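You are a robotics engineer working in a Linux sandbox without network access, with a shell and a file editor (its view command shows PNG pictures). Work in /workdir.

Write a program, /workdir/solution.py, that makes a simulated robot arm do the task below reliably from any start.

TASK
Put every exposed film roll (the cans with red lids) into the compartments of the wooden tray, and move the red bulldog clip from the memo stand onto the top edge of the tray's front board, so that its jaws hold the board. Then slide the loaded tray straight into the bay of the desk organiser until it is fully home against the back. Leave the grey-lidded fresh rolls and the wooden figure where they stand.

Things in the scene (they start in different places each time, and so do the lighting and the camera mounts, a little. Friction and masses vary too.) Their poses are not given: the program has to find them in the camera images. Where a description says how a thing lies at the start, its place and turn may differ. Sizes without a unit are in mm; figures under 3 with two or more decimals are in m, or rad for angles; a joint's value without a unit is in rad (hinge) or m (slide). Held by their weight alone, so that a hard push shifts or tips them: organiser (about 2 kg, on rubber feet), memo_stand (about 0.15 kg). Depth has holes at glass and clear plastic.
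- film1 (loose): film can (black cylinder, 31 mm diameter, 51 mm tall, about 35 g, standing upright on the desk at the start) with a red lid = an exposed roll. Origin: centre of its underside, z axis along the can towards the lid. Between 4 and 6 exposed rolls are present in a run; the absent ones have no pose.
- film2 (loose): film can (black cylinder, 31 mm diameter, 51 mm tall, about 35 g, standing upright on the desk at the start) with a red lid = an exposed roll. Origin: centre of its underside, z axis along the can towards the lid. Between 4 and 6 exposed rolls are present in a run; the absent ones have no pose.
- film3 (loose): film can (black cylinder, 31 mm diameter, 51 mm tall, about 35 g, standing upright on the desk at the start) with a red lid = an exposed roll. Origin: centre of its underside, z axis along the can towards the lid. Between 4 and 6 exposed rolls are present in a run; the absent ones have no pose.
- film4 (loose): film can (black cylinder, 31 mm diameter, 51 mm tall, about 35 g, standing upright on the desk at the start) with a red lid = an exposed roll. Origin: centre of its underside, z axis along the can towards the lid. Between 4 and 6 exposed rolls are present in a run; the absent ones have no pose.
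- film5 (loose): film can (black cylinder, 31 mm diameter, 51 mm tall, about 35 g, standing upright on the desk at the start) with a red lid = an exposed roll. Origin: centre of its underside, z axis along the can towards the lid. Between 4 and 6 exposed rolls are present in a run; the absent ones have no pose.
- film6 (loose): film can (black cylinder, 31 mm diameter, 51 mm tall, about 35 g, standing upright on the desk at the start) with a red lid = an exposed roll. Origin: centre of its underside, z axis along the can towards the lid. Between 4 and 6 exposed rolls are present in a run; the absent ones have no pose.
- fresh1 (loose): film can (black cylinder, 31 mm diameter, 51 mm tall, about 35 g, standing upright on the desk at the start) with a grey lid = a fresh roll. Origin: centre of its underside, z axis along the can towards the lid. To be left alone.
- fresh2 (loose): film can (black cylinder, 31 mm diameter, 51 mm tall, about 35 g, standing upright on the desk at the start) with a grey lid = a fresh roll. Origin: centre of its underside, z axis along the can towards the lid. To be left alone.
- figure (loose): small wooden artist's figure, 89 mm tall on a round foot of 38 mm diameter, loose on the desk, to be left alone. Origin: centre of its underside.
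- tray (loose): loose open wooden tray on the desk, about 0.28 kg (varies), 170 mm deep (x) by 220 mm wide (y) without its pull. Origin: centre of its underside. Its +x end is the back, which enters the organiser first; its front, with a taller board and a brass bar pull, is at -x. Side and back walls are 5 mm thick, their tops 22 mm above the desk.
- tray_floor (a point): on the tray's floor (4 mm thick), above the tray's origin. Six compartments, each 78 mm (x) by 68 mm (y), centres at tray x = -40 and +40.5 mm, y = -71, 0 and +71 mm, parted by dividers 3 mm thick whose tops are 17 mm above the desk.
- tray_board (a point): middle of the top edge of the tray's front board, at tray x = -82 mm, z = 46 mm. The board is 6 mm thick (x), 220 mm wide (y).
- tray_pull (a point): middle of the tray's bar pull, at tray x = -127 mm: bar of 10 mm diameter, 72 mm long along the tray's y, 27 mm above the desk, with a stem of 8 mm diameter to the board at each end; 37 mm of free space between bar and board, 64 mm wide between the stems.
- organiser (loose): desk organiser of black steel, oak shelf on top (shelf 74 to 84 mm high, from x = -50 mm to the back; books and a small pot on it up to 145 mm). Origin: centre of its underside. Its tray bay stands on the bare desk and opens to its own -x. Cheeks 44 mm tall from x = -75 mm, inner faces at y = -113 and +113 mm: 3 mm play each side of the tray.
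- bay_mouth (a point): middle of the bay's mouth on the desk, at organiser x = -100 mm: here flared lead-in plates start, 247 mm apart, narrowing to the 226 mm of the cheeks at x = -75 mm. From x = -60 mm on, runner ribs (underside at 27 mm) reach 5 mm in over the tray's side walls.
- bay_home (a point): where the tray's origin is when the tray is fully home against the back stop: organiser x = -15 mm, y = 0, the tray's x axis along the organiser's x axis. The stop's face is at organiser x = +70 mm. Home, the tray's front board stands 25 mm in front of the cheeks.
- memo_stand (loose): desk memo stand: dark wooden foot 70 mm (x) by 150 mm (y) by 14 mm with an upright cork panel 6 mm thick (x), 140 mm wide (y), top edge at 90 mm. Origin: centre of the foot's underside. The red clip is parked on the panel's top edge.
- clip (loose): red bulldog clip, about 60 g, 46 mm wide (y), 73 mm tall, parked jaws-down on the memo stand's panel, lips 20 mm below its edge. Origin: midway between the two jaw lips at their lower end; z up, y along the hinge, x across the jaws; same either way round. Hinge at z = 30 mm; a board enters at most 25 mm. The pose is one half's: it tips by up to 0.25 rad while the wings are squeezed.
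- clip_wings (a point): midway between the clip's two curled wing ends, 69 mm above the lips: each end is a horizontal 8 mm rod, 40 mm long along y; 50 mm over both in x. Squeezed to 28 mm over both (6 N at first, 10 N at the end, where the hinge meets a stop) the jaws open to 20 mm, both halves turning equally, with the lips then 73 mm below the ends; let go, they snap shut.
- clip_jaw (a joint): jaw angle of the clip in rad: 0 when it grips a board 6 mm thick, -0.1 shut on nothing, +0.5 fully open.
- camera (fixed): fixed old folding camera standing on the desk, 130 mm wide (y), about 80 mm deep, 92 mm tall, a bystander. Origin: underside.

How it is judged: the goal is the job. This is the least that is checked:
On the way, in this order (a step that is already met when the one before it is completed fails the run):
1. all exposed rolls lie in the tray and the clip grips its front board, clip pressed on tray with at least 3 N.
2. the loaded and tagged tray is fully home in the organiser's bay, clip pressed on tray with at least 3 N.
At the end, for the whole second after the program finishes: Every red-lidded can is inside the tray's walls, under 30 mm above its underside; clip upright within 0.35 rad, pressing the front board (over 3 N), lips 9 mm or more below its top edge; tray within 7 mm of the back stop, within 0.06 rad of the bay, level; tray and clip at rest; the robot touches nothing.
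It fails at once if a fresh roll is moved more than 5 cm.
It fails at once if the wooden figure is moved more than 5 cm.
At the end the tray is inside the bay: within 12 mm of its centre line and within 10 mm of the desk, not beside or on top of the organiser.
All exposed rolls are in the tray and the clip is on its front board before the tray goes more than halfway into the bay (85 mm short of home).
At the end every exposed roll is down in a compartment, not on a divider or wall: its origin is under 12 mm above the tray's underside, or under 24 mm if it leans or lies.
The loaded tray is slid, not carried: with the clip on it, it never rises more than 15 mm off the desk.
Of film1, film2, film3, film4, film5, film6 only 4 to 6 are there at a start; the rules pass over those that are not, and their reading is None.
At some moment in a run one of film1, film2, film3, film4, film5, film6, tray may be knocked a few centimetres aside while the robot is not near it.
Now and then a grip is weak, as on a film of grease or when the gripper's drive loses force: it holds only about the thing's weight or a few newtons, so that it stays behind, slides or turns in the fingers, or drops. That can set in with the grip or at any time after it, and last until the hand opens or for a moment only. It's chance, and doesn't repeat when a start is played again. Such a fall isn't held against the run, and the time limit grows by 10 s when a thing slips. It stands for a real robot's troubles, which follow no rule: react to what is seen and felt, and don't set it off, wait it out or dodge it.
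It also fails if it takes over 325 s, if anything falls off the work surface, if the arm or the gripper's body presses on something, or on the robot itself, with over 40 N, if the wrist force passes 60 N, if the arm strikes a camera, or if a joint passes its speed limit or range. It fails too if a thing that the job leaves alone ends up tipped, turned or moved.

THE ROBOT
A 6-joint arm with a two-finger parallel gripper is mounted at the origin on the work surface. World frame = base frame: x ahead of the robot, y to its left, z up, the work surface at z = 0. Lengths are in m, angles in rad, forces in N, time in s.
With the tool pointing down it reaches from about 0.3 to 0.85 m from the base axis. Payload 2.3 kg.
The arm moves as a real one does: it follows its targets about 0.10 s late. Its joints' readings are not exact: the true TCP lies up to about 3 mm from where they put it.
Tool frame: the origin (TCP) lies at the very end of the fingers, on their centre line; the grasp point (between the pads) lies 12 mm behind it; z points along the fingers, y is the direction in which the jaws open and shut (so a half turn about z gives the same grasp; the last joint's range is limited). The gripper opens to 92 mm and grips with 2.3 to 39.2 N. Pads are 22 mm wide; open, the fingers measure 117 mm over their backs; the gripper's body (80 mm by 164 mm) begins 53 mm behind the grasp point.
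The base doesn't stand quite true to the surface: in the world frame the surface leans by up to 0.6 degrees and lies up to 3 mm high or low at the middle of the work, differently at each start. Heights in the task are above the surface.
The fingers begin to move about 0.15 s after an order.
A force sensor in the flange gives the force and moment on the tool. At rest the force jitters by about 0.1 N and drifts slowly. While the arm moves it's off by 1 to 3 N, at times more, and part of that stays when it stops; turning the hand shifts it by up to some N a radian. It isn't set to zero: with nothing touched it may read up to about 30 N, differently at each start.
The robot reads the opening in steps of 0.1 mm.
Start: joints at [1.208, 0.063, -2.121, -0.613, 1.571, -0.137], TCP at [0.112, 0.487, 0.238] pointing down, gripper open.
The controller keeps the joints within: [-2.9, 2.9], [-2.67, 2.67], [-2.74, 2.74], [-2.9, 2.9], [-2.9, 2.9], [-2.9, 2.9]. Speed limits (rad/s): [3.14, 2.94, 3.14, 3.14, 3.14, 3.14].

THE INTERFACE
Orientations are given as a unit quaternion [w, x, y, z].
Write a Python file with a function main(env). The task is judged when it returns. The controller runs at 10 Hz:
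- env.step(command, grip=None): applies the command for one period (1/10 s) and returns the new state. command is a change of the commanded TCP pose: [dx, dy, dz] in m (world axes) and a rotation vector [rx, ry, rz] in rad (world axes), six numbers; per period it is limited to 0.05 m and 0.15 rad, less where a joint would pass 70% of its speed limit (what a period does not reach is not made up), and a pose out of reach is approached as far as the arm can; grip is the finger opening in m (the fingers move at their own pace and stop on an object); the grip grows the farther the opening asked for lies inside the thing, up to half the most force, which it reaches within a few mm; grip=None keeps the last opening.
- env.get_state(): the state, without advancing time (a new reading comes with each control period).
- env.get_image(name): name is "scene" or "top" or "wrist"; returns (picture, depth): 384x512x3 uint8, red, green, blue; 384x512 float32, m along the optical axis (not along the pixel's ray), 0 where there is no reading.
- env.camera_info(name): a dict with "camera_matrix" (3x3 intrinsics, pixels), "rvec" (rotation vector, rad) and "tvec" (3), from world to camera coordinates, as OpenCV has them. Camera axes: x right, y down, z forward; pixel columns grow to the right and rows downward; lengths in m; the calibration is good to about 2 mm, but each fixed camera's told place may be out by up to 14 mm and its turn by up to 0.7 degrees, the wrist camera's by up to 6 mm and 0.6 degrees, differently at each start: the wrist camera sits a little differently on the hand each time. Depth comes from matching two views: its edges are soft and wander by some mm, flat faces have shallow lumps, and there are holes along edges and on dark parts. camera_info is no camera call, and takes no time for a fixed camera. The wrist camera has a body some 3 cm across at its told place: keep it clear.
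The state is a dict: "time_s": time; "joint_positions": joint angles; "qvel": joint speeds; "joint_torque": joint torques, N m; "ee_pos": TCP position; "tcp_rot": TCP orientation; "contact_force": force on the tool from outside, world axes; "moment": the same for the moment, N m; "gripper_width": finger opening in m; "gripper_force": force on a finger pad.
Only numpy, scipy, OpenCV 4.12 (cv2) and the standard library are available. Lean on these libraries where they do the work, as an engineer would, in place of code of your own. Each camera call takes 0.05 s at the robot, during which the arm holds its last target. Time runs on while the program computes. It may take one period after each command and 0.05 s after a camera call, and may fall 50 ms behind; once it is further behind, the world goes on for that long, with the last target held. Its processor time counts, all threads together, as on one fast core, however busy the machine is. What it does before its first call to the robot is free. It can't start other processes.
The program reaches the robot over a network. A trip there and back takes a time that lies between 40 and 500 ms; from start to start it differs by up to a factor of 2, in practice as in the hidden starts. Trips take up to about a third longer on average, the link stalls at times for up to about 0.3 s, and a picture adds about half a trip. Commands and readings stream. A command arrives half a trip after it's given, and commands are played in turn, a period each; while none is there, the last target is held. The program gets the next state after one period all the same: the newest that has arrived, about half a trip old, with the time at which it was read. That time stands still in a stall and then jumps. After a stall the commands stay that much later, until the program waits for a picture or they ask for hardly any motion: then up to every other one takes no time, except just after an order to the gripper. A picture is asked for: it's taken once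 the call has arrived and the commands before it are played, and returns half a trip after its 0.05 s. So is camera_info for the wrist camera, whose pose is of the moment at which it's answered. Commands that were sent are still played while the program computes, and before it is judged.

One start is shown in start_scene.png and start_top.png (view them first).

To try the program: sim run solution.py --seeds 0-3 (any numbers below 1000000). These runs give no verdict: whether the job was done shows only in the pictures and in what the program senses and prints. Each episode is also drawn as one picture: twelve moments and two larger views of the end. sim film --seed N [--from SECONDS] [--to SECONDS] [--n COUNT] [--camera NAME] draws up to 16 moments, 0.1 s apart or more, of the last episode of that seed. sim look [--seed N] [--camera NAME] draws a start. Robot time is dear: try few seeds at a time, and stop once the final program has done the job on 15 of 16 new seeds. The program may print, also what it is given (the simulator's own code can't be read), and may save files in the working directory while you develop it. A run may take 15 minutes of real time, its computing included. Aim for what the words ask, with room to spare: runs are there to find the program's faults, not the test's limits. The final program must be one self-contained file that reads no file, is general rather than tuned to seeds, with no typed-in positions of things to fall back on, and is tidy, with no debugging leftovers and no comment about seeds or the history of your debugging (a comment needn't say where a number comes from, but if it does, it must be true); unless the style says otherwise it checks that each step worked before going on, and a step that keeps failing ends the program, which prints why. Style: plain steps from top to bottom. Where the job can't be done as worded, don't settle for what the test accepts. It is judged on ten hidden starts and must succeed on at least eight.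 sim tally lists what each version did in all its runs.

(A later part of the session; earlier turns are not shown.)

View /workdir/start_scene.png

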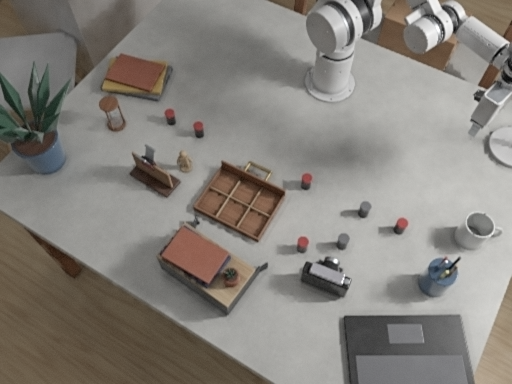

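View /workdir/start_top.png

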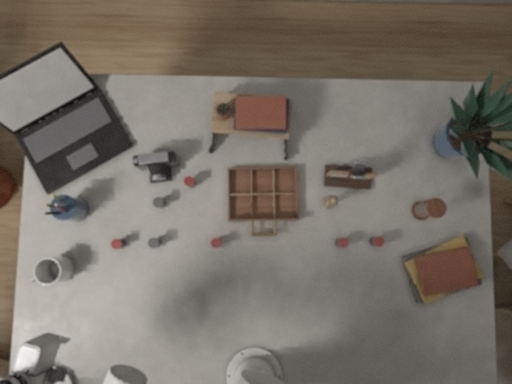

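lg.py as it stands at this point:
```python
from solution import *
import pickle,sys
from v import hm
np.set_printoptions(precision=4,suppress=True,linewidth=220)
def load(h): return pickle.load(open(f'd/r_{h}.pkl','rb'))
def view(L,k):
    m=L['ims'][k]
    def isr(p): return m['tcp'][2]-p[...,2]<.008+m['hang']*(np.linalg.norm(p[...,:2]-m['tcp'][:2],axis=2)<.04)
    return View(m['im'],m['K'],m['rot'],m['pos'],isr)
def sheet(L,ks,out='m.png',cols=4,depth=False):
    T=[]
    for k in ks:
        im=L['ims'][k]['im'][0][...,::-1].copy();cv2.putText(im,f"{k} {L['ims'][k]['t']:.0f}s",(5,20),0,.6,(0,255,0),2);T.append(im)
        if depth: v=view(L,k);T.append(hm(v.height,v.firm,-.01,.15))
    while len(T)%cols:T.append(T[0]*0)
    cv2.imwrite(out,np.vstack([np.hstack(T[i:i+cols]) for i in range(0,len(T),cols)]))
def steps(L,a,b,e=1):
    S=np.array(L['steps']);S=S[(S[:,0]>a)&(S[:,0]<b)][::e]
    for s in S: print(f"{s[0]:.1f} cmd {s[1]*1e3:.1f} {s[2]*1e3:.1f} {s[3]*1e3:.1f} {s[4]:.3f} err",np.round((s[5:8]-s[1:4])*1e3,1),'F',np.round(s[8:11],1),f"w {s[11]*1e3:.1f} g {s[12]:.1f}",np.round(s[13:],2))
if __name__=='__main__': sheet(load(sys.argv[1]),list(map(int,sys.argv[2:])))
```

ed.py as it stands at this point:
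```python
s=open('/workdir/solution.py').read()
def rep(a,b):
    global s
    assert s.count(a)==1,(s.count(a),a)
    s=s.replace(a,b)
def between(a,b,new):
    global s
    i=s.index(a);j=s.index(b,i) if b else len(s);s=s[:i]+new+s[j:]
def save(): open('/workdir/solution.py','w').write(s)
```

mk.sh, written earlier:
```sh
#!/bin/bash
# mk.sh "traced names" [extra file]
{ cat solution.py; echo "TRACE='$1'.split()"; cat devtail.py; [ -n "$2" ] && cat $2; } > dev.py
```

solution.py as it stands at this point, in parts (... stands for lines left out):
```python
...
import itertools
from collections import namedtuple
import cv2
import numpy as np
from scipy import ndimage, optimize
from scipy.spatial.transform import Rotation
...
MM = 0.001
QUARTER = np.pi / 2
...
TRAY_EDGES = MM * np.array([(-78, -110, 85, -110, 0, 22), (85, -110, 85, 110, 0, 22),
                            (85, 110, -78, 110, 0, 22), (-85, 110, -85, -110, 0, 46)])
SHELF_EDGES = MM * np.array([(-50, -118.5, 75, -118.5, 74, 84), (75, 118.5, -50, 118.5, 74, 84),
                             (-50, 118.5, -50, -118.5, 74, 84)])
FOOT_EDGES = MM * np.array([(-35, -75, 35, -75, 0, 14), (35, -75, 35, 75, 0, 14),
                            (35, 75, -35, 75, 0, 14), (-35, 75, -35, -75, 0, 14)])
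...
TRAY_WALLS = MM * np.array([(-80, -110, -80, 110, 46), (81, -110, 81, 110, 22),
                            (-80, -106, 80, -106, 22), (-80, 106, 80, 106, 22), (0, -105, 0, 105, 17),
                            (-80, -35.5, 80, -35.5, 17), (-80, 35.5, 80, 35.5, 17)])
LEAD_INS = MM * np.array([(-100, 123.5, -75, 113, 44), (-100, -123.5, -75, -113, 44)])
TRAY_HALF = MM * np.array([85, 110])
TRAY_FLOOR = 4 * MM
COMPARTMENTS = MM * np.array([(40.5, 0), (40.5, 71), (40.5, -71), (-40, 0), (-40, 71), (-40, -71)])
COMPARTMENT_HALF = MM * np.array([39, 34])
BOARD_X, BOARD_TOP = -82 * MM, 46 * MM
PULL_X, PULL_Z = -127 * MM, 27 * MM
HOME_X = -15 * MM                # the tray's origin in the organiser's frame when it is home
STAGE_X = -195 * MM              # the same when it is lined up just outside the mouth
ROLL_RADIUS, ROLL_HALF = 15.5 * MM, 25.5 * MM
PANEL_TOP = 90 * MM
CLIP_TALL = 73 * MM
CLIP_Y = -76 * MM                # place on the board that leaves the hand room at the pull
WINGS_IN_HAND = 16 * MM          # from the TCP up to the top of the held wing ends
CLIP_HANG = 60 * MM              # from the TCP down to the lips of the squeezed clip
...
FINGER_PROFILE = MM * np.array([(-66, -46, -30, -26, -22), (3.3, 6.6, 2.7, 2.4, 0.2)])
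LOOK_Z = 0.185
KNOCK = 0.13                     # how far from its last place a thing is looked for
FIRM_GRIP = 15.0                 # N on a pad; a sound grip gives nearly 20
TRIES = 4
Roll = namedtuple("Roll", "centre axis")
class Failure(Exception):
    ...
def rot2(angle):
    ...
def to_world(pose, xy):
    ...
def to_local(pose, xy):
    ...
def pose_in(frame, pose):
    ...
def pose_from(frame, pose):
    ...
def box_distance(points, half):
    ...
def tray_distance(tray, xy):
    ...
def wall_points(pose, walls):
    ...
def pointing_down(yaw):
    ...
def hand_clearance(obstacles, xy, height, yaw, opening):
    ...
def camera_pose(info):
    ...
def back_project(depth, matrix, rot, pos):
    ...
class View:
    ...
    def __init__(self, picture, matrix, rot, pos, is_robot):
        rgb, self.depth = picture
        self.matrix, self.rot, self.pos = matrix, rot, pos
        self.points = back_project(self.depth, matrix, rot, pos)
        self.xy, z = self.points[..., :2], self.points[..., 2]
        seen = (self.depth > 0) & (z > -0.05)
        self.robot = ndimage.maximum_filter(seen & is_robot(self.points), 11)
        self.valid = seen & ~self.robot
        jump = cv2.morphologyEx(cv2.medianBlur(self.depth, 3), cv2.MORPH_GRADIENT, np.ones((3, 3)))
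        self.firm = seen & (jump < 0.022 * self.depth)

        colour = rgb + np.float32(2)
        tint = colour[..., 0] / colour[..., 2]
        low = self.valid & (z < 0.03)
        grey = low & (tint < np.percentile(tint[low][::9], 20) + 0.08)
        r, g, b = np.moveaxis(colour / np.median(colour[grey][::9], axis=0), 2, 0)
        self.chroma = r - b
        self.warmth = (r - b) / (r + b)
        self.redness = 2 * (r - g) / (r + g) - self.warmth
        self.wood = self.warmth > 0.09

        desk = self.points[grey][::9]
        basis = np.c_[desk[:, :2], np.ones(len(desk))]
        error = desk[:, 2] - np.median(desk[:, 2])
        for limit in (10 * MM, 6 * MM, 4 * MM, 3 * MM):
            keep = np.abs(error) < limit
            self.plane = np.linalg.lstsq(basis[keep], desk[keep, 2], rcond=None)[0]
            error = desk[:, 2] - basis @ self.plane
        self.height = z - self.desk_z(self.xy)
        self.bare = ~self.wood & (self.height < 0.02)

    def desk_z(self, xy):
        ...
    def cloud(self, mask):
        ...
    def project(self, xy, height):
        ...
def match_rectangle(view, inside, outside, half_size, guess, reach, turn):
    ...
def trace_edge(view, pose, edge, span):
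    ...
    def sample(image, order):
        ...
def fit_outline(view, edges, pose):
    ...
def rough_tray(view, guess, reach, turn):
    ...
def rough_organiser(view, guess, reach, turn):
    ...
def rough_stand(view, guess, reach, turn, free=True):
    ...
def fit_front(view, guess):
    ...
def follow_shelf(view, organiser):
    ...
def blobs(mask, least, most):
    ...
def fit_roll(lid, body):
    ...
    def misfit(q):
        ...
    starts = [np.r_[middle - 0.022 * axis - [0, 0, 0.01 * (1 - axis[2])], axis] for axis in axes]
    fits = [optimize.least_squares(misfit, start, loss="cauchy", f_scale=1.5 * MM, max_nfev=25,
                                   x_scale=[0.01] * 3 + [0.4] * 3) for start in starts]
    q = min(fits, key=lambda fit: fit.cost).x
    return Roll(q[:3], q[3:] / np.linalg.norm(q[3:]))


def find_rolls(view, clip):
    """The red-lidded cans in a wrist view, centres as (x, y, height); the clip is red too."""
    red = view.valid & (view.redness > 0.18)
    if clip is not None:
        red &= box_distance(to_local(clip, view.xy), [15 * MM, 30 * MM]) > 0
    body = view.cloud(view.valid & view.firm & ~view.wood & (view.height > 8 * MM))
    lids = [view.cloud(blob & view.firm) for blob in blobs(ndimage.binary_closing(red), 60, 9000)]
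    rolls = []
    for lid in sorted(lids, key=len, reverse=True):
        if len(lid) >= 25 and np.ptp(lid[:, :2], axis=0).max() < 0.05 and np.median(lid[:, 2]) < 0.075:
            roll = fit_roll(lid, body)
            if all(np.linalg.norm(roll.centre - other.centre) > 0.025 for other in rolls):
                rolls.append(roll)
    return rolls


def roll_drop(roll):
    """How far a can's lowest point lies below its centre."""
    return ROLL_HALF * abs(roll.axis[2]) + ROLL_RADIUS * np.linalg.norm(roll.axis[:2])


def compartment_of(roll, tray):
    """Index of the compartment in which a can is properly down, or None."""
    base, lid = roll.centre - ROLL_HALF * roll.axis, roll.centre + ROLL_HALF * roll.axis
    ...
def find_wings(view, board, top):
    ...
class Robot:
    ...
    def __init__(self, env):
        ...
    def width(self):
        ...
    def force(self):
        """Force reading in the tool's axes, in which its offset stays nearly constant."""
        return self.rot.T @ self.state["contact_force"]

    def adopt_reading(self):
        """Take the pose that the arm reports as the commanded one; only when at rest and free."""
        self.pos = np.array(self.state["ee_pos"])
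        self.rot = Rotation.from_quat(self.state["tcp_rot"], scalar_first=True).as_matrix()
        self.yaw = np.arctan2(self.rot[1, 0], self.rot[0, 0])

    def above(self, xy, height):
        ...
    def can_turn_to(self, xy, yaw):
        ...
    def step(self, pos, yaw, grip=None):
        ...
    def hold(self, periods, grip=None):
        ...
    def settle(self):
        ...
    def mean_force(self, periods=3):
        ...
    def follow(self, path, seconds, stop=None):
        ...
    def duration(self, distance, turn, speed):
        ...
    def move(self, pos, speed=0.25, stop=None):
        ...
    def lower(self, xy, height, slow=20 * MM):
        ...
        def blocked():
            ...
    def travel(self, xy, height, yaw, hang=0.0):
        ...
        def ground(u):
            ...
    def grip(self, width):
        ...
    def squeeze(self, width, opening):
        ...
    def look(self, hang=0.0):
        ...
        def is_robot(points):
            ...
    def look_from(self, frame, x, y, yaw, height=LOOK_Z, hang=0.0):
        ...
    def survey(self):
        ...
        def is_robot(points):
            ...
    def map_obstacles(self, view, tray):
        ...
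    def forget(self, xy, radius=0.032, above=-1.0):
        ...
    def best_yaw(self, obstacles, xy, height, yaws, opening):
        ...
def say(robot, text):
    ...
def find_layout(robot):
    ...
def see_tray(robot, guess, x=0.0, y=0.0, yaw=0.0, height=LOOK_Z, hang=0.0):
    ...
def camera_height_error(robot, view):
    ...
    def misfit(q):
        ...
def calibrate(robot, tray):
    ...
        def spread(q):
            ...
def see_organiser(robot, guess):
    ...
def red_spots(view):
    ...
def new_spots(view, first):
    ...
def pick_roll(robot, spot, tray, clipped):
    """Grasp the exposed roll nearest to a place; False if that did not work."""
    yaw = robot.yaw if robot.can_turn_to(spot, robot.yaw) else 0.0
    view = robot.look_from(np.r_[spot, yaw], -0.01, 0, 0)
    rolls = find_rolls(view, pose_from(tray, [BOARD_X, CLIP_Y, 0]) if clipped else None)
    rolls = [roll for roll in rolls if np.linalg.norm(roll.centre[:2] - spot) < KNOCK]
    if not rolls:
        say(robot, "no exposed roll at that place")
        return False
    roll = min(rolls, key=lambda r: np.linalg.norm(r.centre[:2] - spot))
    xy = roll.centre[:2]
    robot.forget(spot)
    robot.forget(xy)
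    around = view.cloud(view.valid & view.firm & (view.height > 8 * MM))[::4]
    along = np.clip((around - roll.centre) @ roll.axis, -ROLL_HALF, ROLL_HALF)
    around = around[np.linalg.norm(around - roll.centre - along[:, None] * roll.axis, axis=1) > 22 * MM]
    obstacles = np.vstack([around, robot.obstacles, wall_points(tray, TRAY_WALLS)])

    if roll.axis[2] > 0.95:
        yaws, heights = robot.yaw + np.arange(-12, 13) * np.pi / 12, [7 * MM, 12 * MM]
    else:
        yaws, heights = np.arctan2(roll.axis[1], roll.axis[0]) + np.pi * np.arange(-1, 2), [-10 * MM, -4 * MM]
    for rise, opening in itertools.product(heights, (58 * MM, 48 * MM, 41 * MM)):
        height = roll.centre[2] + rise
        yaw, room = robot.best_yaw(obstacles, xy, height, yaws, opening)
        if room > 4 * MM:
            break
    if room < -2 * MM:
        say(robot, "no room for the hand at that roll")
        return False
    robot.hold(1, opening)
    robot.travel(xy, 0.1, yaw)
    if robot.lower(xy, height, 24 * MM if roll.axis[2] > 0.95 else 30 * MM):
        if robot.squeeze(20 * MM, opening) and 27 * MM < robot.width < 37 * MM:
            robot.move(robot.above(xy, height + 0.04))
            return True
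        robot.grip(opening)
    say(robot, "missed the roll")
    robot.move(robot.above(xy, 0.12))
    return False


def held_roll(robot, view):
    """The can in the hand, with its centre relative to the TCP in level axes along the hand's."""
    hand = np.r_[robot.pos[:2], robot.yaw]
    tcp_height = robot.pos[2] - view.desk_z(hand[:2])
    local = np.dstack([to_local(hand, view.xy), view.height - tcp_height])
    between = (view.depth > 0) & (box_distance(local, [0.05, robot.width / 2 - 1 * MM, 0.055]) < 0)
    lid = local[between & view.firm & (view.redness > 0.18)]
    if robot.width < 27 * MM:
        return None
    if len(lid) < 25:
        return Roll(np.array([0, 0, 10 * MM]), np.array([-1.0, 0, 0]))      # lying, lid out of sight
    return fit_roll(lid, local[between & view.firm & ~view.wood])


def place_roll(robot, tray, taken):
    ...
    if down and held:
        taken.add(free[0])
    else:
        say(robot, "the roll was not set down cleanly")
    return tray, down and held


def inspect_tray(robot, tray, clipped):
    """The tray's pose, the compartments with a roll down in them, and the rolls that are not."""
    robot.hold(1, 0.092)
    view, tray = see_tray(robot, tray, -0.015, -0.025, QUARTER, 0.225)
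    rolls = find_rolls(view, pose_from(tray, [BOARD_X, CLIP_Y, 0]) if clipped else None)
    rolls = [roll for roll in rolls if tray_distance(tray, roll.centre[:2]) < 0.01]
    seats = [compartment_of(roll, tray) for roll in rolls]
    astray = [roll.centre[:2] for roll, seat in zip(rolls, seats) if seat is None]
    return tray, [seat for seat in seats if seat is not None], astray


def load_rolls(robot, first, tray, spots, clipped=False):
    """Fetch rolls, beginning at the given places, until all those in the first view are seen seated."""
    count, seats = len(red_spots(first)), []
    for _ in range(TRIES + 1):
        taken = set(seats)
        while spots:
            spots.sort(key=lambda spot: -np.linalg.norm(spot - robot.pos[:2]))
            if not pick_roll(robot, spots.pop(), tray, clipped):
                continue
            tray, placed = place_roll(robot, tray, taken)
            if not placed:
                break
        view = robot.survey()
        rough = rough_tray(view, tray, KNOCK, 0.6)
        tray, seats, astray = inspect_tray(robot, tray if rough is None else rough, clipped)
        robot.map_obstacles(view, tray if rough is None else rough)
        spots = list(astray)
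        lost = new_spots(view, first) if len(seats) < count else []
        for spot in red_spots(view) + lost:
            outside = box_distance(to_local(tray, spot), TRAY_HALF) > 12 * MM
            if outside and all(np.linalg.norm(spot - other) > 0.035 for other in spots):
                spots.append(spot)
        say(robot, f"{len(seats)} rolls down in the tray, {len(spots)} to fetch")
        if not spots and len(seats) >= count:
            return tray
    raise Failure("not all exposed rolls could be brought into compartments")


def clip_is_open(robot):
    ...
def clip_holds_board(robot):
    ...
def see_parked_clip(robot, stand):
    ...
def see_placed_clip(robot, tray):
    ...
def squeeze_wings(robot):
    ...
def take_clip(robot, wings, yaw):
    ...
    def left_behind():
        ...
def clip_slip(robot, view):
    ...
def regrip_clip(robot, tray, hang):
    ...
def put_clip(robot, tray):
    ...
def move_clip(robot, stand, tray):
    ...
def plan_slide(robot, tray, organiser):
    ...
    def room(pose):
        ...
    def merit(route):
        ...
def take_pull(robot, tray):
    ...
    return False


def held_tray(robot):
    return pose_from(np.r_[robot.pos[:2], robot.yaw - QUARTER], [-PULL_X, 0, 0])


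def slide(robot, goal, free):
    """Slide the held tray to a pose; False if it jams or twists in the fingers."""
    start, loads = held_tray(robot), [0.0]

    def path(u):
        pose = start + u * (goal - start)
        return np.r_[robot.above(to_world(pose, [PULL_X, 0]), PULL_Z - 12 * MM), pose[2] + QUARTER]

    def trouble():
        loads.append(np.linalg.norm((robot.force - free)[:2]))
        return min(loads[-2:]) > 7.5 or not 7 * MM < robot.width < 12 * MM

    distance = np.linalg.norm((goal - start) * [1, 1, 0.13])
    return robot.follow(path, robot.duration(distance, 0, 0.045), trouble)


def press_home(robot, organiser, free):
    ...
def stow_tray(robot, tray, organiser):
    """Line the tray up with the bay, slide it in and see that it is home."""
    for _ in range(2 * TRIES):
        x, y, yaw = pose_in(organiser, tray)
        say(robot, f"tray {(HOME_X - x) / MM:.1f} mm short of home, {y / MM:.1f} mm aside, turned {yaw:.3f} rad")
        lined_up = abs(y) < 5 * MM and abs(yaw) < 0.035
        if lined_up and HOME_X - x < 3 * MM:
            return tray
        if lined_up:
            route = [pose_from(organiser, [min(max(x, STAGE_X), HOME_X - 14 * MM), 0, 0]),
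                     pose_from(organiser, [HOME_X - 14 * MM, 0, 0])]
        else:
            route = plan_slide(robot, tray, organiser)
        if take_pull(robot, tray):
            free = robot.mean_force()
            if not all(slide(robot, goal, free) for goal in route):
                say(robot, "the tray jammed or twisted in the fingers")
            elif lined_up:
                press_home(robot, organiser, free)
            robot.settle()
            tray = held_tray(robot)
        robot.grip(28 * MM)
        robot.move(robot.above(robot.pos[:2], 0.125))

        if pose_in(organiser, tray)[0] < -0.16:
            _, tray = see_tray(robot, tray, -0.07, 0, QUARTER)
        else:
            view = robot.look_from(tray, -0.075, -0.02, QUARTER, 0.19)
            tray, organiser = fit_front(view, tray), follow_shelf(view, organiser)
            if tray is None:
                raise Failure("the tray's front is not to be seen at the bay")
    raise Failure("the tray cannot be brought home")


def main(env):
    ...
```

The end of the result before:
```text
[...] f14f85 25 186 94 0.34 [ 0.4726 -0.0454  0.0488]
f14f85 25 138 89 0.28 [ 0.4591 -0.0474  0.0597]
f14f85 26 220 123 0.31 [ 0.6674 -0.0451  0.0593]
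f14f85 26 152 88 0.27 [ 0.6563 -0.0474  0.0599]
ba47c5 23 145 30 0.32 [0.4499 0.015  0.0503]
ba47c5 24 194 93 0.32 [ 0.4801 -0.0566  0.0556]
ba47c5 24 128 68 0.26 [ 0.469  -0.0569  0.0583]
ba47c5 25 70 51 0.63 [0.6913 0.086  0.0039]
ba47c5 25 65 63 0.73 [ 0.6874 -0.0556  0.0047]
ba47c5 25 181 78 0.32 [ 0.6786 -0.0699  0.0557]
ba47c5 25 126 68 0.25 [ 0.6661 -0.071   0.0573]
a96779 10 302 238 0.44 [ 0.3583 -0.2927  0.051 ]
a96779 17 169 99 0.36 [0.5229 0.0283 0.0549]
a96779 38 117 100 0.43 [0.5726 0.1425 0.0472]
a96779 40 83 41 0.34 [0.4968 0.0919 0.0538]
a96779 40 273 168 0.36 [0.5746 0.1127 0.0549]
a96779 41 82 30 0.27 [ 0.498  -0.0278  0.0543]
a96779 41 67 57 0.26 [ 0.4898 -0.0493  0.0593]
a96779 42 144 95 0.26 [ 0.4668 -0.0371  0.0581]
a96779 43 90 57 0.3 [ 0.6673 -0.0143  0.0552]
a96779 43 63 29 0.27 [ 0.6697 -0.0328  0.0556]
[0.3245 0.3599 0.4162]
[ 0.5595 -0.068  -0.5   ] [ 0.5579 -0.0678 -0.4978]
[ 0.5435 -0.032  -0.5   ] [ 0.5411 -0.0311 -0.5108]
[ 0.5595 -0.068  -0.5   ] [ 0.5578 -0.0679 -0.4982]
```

```bash
cd /workdir; python3 - <<'E'
from lg import *
for h,k in (('b79343',21),('ba47c5',25),('b79343',12),('b79343',26),('f14f85',26),('a96779',43)):
    v=view(load(h),k)
    print(h,k,[(int(b.sum()),round(float(np.median(v.chroma[b])),2),round(float(np.median(v.height[b])),3)) for b in blobs(ndimage.binary_closing(v.valid&(v.redness>.18)),60,9000)])
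E
```

```text
b79343 21 [(336, 0.2, 0.093), (131, 0.05, 0.1), (134, 0.06, 0.014), (258, 0.06, 0.014), (1047, 0.55, 0.051)]
ba47c5 25 [(70, 0.08, 0.004), (1233, 0.44, 0.056), (184, -0.0, 0.1), (959, 0.46, 0.056), (65, 0.1, 0.005), (181, 0.33, 0.053), (126, 0.18, 0.057)]
b79343 12 [(342, 0.4, 0.029)]
b79343 26 [(412, 0.4, 0.033), (1419, 0.52, 0.055)]
f14f85 26 [(1396, 0.48, 0.056), (153, 0.01, 0.101), (1069, 0.49, 0.056), (220, 0.28, 0.057), (152, 0.16, 0.059)]
a96779 43 [(1323, 0.32, 0.055), (1179, 0.32, 0.055), (324, 0.01, 0.1), (90, 0.15, 0.054), (63, 0.07, 0.059)]
```

```bash
cd /workdir; python3 - <<'E'
from ed import *
rep("        self.wood = self.warmth > 0.09\n","        self.wood = self.warmth > 0.09\n        self.red = (self.redness > 0.18) & (self.chroma > 0.14)\n")
rep("red = view.valid & (view.redness > 0.18)\n","red = view.valid & view.red\n")
rep("between & view.firm & (view.redness > 0.18)","between & view.firm & view.red")
rep("            if all(np.linalg.norm(roll.centre - other.centre) > 0.025 for other in rolls):","            if roll.centre[2] > 10 * MM and all(np.linalg.norm(roll.centre - r.centre) > 0.025 for r in rolls):")
rep("    rolls = [roll for roll in rolls if np.linalg.norm(roll.centre[:2] - spot) < KNOCK]","    rolls = [roll for roll in rolls\n             if np.linalg.norm(roll.centre[:2] - spot) < KNOCK and compartment_of(roll, tray) is None]")
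rep('''        return self.rot.T @ self.state["contact_force"]
''','''        return self.read_rotation().T @ self.state["contact_force"]

    def read_rotation(self):
        return Rotation.from_quat(self.state["tcp_rot"], scalar_first=True).as_matrix()
''')
rep('''        self.rot = Rotation.from_quat(self.state["tcp_rot"], scalar_first=True).as_matrix()''','''        self.rot = self.read_rotation()''')
rep("def slide(robot, goal, free):","def slide(robot, goal, free, limit):")
rep("min(loads[-2:]) > 7.5","min(loads[-2:]) > limit")
rep("slide(robot, goal, free) for","slide(robot, goal, free, 7.0 if lined_up else 10.0) for")
save()
E
./mk.sh ""; sim run dev.py --seeds 100-103
```

```text
seed 100: ran (139.22 s, 2.56 s of it while the program computed)
  peaks (forces smoothed over 0.04 s; joint_speed as a share of its limit): {'wrist_N': 28.95, 'joint_speed': 0.4}
  printed:
      89.6 s  4 rolls down in the tray, 0 to fetch
     106.8 s  the clip's lips are 16 mm below the board's edge
     106.8 s  tray 167.7 mm short of home, -3.5 mm aside, turned 0.249 rad
     115.5 s  tray 179.6 mm short of home, 0.5 mm aside, turned 0.004 rad
     137.8 s  tray -0.1 mm short of home, 1.8 mm aside, turned -0.006 rad
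     137.8 s  done
    log 52da67
seed 101: ran (126.78 s, 2.82 s of it while the program computed)
  peaks (forces smoothed over 0.04 s; joint_speed as a share of its limit): {'wrist_N': 1.65, 'joint_speed': 0.4}
  printed:
      94.2 s  4 rolls down in the tray, 0 to fetch
     102.2 s  4 rolls down in the tray, 0 to fetch
     110.0 s  4 rolls down in the tray, 0 to fetch
     117.6 s  4 rolls down in the tray, 0 to fetch
     125.2 s  4 rolls down in the tray, 0 to fetch
     125.2 s  stopped: not all exposed rolls could be brought into compartments
    log 28fe7a
seed 102: ran (129.85 s, 2.13 s of it while the program computed)
  peaks (forces smoothed over 0.04 s; joint_speed as a share of its limit): {'wrist_N': 32.86, 'joint_speed': 0.46}
  printed:
      77.6 s  4 rolls down in the tray, 0 to fetch
      95.0 s  the clip's lips are 15 mm below the board's edge
      95.0 s  tray 171.8 mm short of home, 48.0 mm aside, turned 0.291 rad
     105.5 s  tray 200.2 mm short of home, 2.2 mm aside, turned 0.015 rad
     128.4 s  tray -0.2 mm short of home, 0.8 mm aside, turned 0.003 rad
     128.4 s  done
    log 7292dc
seed 103: ran (149.22 s, 2.58 s of it while the program computed)
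  peaks (forces smoothed over 0.04 s; joint_speed as a share of its limit): {'wrist_N': 26.49, 'joint_speed': 0.41}
  printed:
      98.2 s  5 rolls down in the tray, 0 to fetch
     116.6 s  the clip's lips are 16 mm below the board's edge
     116.6 s  tray 191.5 mm short of home, -43.7 mm aside, turned -0.047 rad
     125.6 s  tray 199.5 mm short of home, -1.3 mm aside, turned -0.010 rad
     147.8 s  tray -0.1 mm short of home, -0.5 mm aside, turned -0.002 rad
     147.8 s  done
    log ccd24c
seed 100 drawn, picture: /workdir/pics/film_28_100.png
seed 101 drawn, picture: /workdir/pics/film_28_101.png
seed 102 drawn, picture: /workdir/pics/film_28_102.png
seed 103 drawn, picture: /workdir/pics/film_28_103.png
4 run
```

```bash
cd /workdir; cat >> lg.py <<'E'
def top(L,k):
    c=L['top'];return View(L['ims'][k]['im'],np.asarray(c['camera_matrix']),*camera_pose(c),lambda p:p[...,2]>9)
E
python3 -c "
from lg import *
L=load('28fe7a');print([(k,m['name']) for k,m in enumerate(L['ims']) if m['name']=='top']);sheet(L,[0,8,9,10,11,12,13,14,15,16,17,18,19,20,21,22]);print(red_spots(top(L,0)))"
```

View /workdir/m.png

```text
[(0, 'top'), (18, 'top'), (20, 'top'), (22, 'top'), (24, 'top'), (26, 'top')]
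[array([ 0.513 , -0.3354]), array([0.5046, 0.168 ]), array([ 0.4377, -0.2799]), array([0.4154, 0.3677]), array([0.3287, 0.3928])]
```

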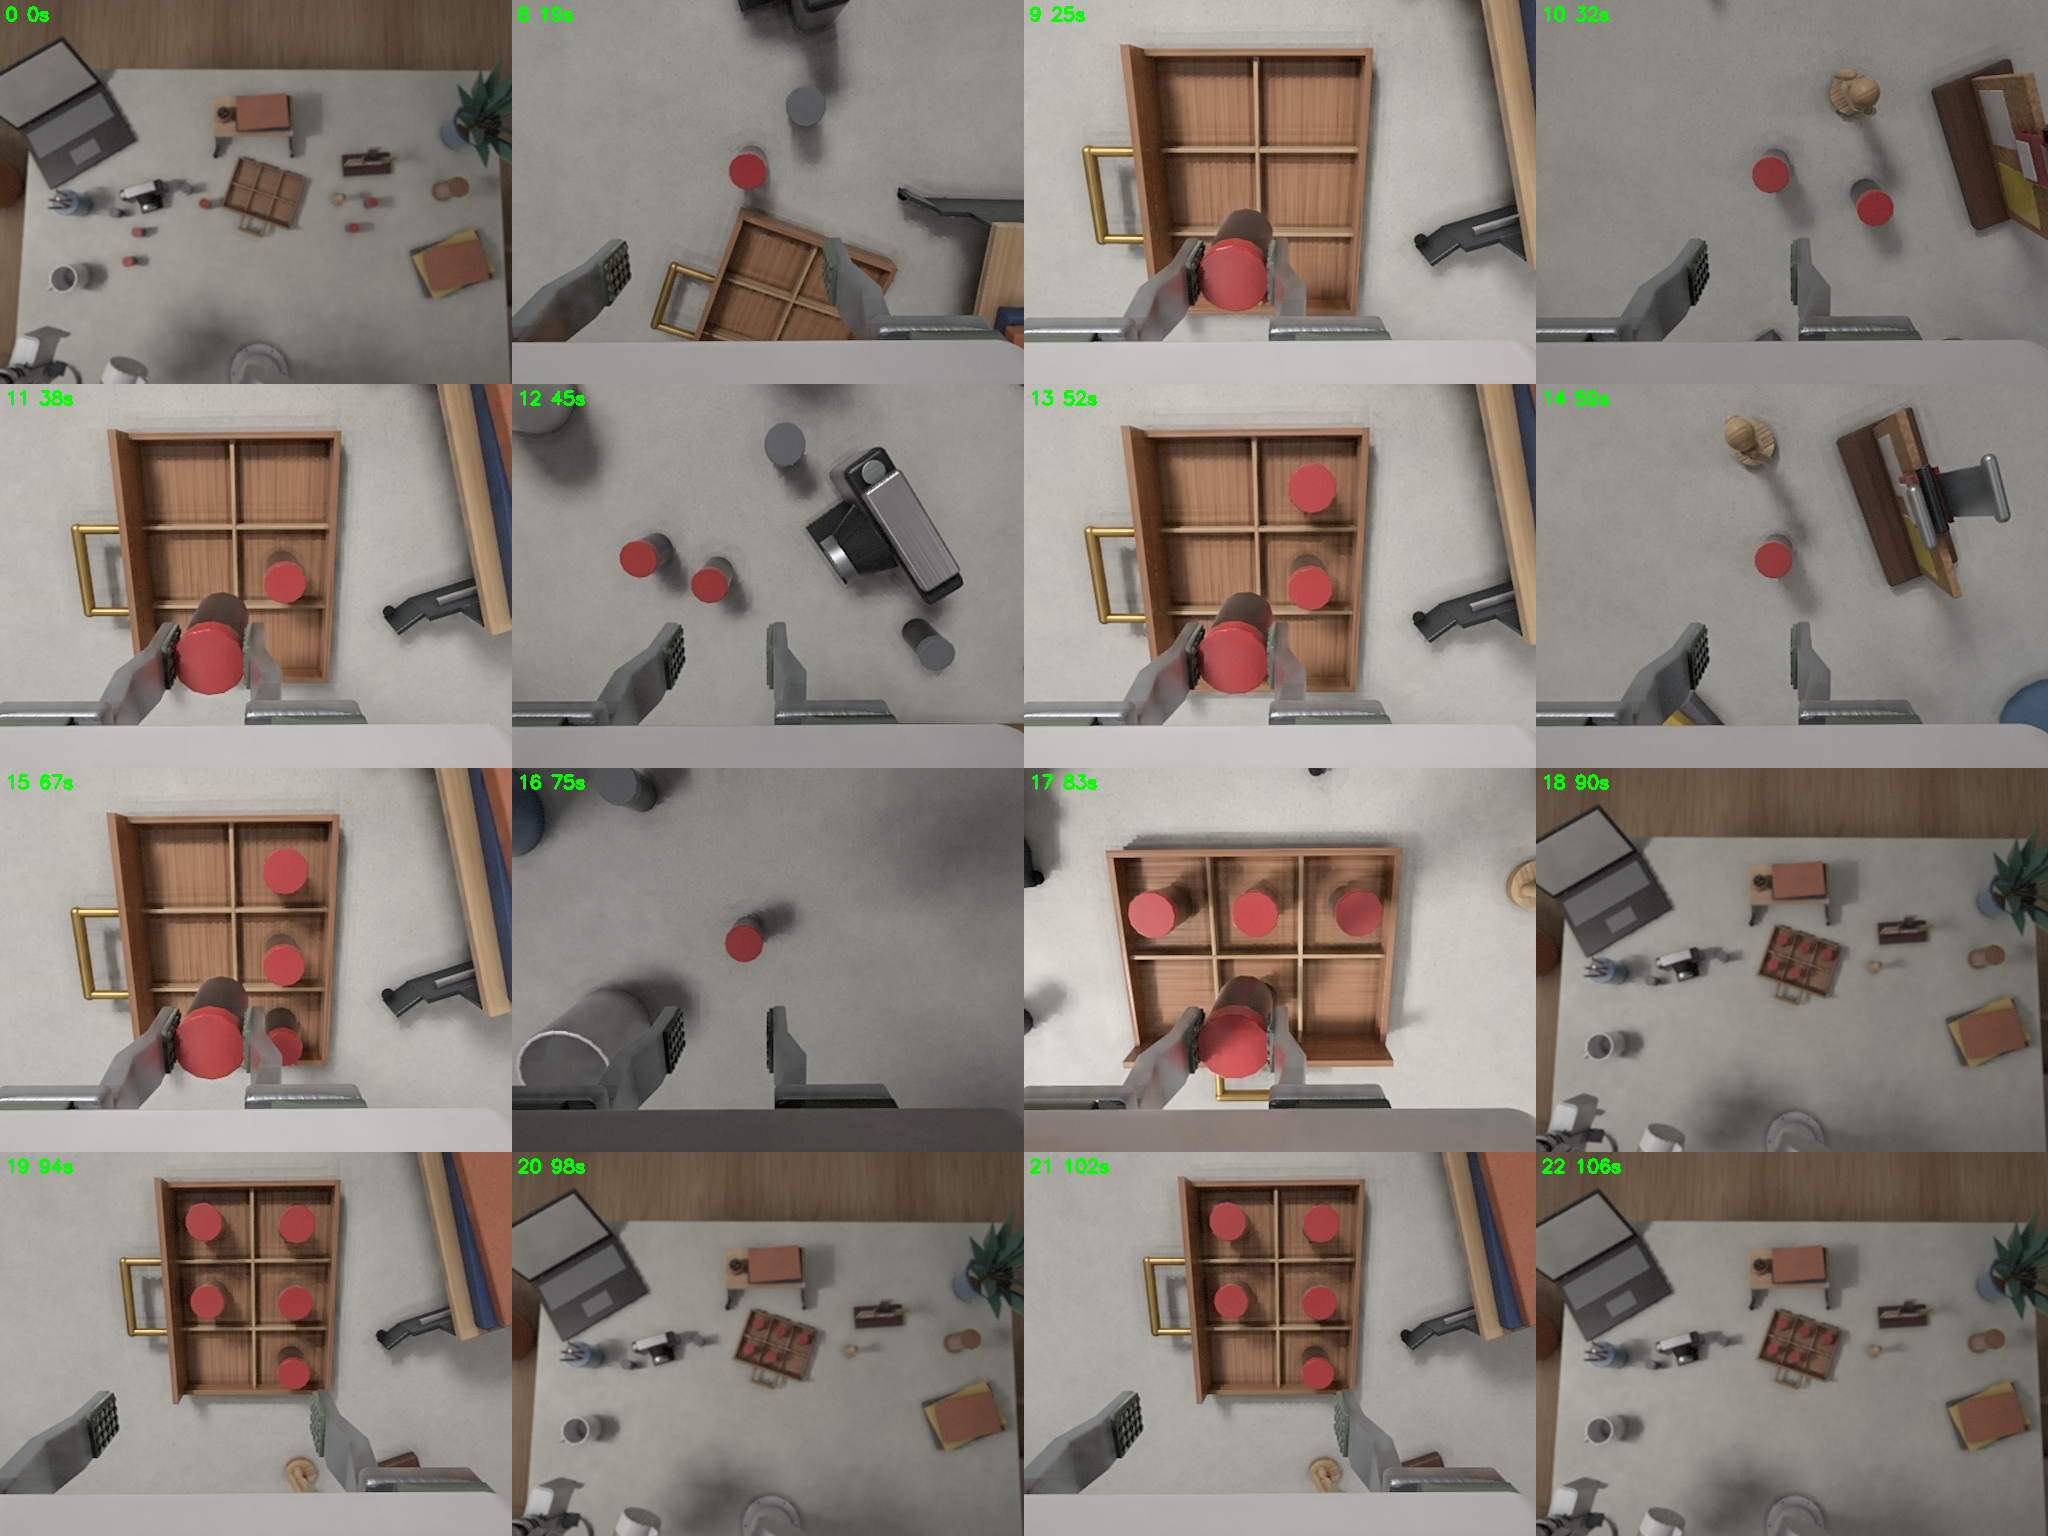

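```bash
cd /workdir; python3 -c "
from lg import *
L=load('28fe7a');T=[]
for k in (19,21):
  v=view(L,k);print(find_rolls(v,None))
  for b in blobs(ndimage.binary_closing(v.valid&v.red),60,9000):
    lid=v.cloud(b&v.firm);print(b.sum(),len(lid),np.ptp(lid,axis=0),np.median(lid,0))
  T.append(np.hstack([hm(v.redness,v.valid,0,.4),hm(v.chroma,v.valid,0,.6),hm(v.height,v.red,0,.06)]))
cv2.imwrite('m.png',np.vstack(T))"
```

View /workdir/m.png

```text
[Roll(centre=array([0.5266, 0.0751, 0.03  ]), axis=array([0., 0., 1.])), Roll(centre=array([0.6039, 0.0477, 0.0298]), axis=array([0., 0., 1.])), Roll(centre=array([ 0.5821, -0.0194,  0.0297]), axis=array([0., 0., 1.])), Roll(centre=array([0.5045, 0.0082, 0.0298]), axis=array([0., 0., 1.]))]
1261 899 [0.0427 0.0399 0.0557] [0.5265 0.0755 0.0554]
1160 858 [0.0287 0.0296 0.0094] [0.604  0.0478 0.0554]
1057 726 [0.0474 0.0293 0.055 ] [0.5043 0.0081 0.0553]
972 748 [0.0301 0.0319 0.0102] [ 0.5822 -0.0193  0.0552]
900 635 [0.0285 0.0521 0.0525] [ 0.5599 -0.0858  0.0552]
[Roll(centre=array([0.5263, 0.0748, 0.0299]), axis=array([0., 0., 1.])), Roll(centre=array([0.6038, 0.0475, 0.0299]), axis=array([0., 0., 1.])), Roll(centre=array([0.5039, 0.0078, 0.0297]), axis=array([0., 0., 1.])), Roll(centre=array([ 0.5822, -0.0189,  0.0297]), axis=array([0., 0., 1.]))]
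1274 944 [0.0429 0.0325 0.0552] [0.5263 0.0751 0.0554]
1173 879 [0.0276 0.0301 0.0099] [0.6038 0.0475 0.0554]
1047 762 [0.0462 0.0312 0.0547] [0.5033 0.0079 0.0552]
1005 729 [0.0283 0.0459 0.0543] [ 0.5823 -0.0188  0.0552]
918 649 [0.0295 0.052  0.0529] [ 0.5599 -0.0855  0.0552]
```

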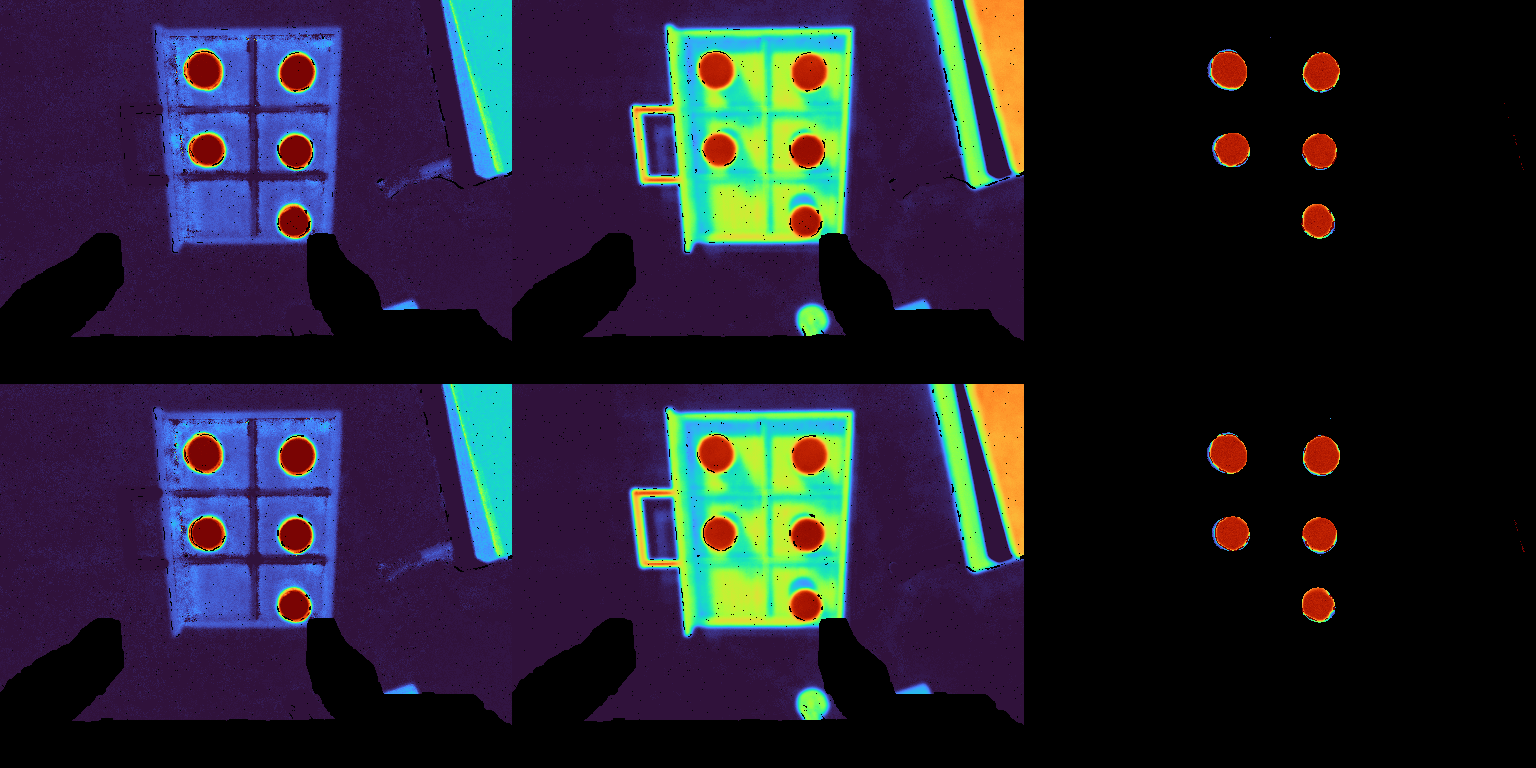

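```bash
cd /workdir; python3 - <<'E'
from ed import *
between("def find_rolls","def roll_drop",'''def find_rolls(view, clip):
    """The red-lidded cans in a wrist view, centres as (x, y, height); the clip is red too."""
    usable = view.valid & view.firm & (view.height > 8 * MM)
    red = usable & view.red
    if clip is not None:
        red &= box_distance(to_local(clip, view.xy), [15 * MM, 30 * MM]) > 0
    body = view.cloud(usable & ~view.wood)
    rolls = []
    for patch in sorted((view.cloud(blob) for blob in blobs(red, 40, 9000)), key=len, reverse=True):
        middle = np.median(patch, axis=0)
        lid = patch[np.linalg.norm(patch - middle, axis=1) < 0.024]
        if len(lid) > 0.8 * len(patch) and middle[2] < 0.075:
            roll = fit_roll(lid, body)
            if roll.centre[2] > 10 * MM and all(np.linalg.norm(roll.centre - r.centre) > 0.025 for r in rolls):
                rolls.append(roll)
    return rolls


''')
rep("def inspect_tray(robot, tray, clipped):","def inspect_tray(robot, tray, yaw, clipped):")
rep("see_tray(robot, tray, -0.015, -0.025, QUARTER, 0.225)","see_tray(robot, tray, *rot2(yaw) @ [-0.03, 0.015], yaw, 0.225)")
rep("    for _ in range(TRIES + 1):\n        taken","    for attempt in range(TRIES + 2):\n        taken")
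rep('''        tray, seats, astray = inspect_tray(robot, tray if rough is None else rough, clipped)
        robot.map_obstacles(view, tray if rough is None else rough)
        spots = list(astray)
''','''        tray = tray if rough is None else rough
        robot.map_obstacles(view, tray)
        tray, seats, spots = inspect_tray(robot, tray, 0.0 if attempt % 2 else QUARTER, clipped)
''')
save()
E
cat > t12.py <<'E'
from lg import *
import glob
for f in sorted(glob.glob('d/r_*.pkl')):
    L=pickle.load(open(f,'rb'));out=[]
    for k,m in enumerate(L['ims']):
        if 'tcp' not in m: continue
        v=view(L,k);R=find_rolls(v,None)
        odd=[(np.round(r.centre*1e3).astype(int).tolist(),np.round(r.axis,1).tolist()) for r in R if not(r.axis[2]>.97 and .023<r.centre[2]<.033)]
        out.append(f"{k}:{len(R)}"+(str(odd) if odd else ''))
    print(f[4:10],' '.join(out))
E
python3 t12.py
```

```text
28fe7a 1:0 2:0 3:1 4:1 5:1 6:0 7:0 8:1 9:0 10:2 11:1 12:2 13:2 14:1 15:3 16:1 17:3 19:5 21:5 23:5 25:5 27:5
461e63 1:0 2:0 3:1 4:0 5:0 6:0 7:0 8:0 9:0 10:0 11:0 12:0
52da67 1:0 2:0 3:1 4:0 5:0 6:0 7:0 8:0 9:0 10:3 11:0 12:2 13:1 14:1 15:2 16:1 17:3 19:4 20:0 21:0 22:4 23:4 24:4 25:1
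7292dc 1:0 2:0 3:0 4:0 5:0 6:0 7:0 8:1 9:0 10:1 11:1 12:1 13:2 14:1 15:3 17:4 18:1[([566, 120, 50], [0.2, 1.0, -0.2])] 19:0 20:4[([577, 104, 32], [-0.3, 0.9, 0.4])] 21:4 22:4 23:1
a96779 1:0 2:0 3:0 4:0 5:0 6:0 7:0 8:2 9:0 10:2 11:1 12:1 13:2 14:1 15:3 16:1 17:4 19:5 20:0 21:0 22:0 23:0 25:5 26:0 27:0 28:0 29:0 31:5 32:0 33:0 34:0 36:5 37:0 38:1[([568, 155, 32], [0.1, -0.9, 0.3])] 39:5 40:5 41:5 42:5 43:2 44:2 45:2 46:2
b79343 1:1 2:0 3:0 4:1 5:1 6:0 7:0 8:1 9:0 11:0 12:1[([355, 156, 15], [-1.0, -0.2, 0.0])] 13:0 15:1[([380, 162, 15], [-1.0, -0.2, 0.0])] 16:1[([381, 162, 15], [-1.0, -0.2, 0.0])] 17:1[([525, -72, 19], [-0.9, 0.5, 0.0])] 18:1[([524, -71, 19], [-0.9, 0.5, 0.0])] 20:1[([524, -70, 19], [-0.9, 0.5, 0.0])] 21:1 22:0 23:2 24:1 25:1 26:2[([525, -72, 19], [-0.9, 0.5, 0.0])] 28:4[([525, -70, 19], [-0.9, 0.5, 0.0])] 29:0 30:0 31:4[([525, -71, 19], [-0.9, 0.5, 0.0]), ([620, -34, 27], [0.2, 0.4, 0.9])] 32:3[([524, -71, 19], [-0.9, 0.5, 0.0])] 33:4[([525, -71, 19], [-0.9, 0.5, 0.0])] 34:5[([520, -5, 19], [-1.0, 0.2, 0.0]), ([448, -46, 59], [0.4, 0.7, -0.6])] 35:5[([531, 10, 19], [-1.0, 0.1, 0.0]), ([462, -37, 62], [0.6, 0.4, -0.7])] 36:1[([730, 2, 21], [-1.0, 0.1, -0.0])]
ba47c5 1:0 2:0 3:1 4:0 5:0 6:0 7:0 8:1 9:0 10:1 11:1 12:3 13:2 14:2 15:2 16:1 17:3 19:5 20:0 21:0 22:5 23:5 24:6[([460, -64, 64], [0.6, 0.2, -0.8])] 25:2
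ccd24c 1:0 2:0 3:1 4:0 5:0 6:0 7:0 8:2 9:0 10:1 11:1 12:3 13:2 14:2 15:3 16:1 17:3 19:5 20:0 21:0 22:5 23:5 24:6[([460, -122, 71], [0.5, 0.1, -0.9])] 25:2
ec054d 1:0 2:0 3:0 4:0 5:0 6:0 7:0 8:0 39:0
f14f85 1:1 2:1 3:2 4:1 5:1 6:0 7:0 8:2 9:0 10:1 11:1 12:1 13:3 14:2 15:1 16:3 17:1 18:3 20:5 21:0 22:0 23:5[([474, 125, 73], [0.0, -0.0, -1.0])] 24:5[([557, 126, 73], [0.0, 0.0, -1.0])] 25:6[([453, -59, 59], [0.6, 0.2, -0.7])] 26:3[([664, -57, 83], [0.4, -0.1, -0.9])]
```

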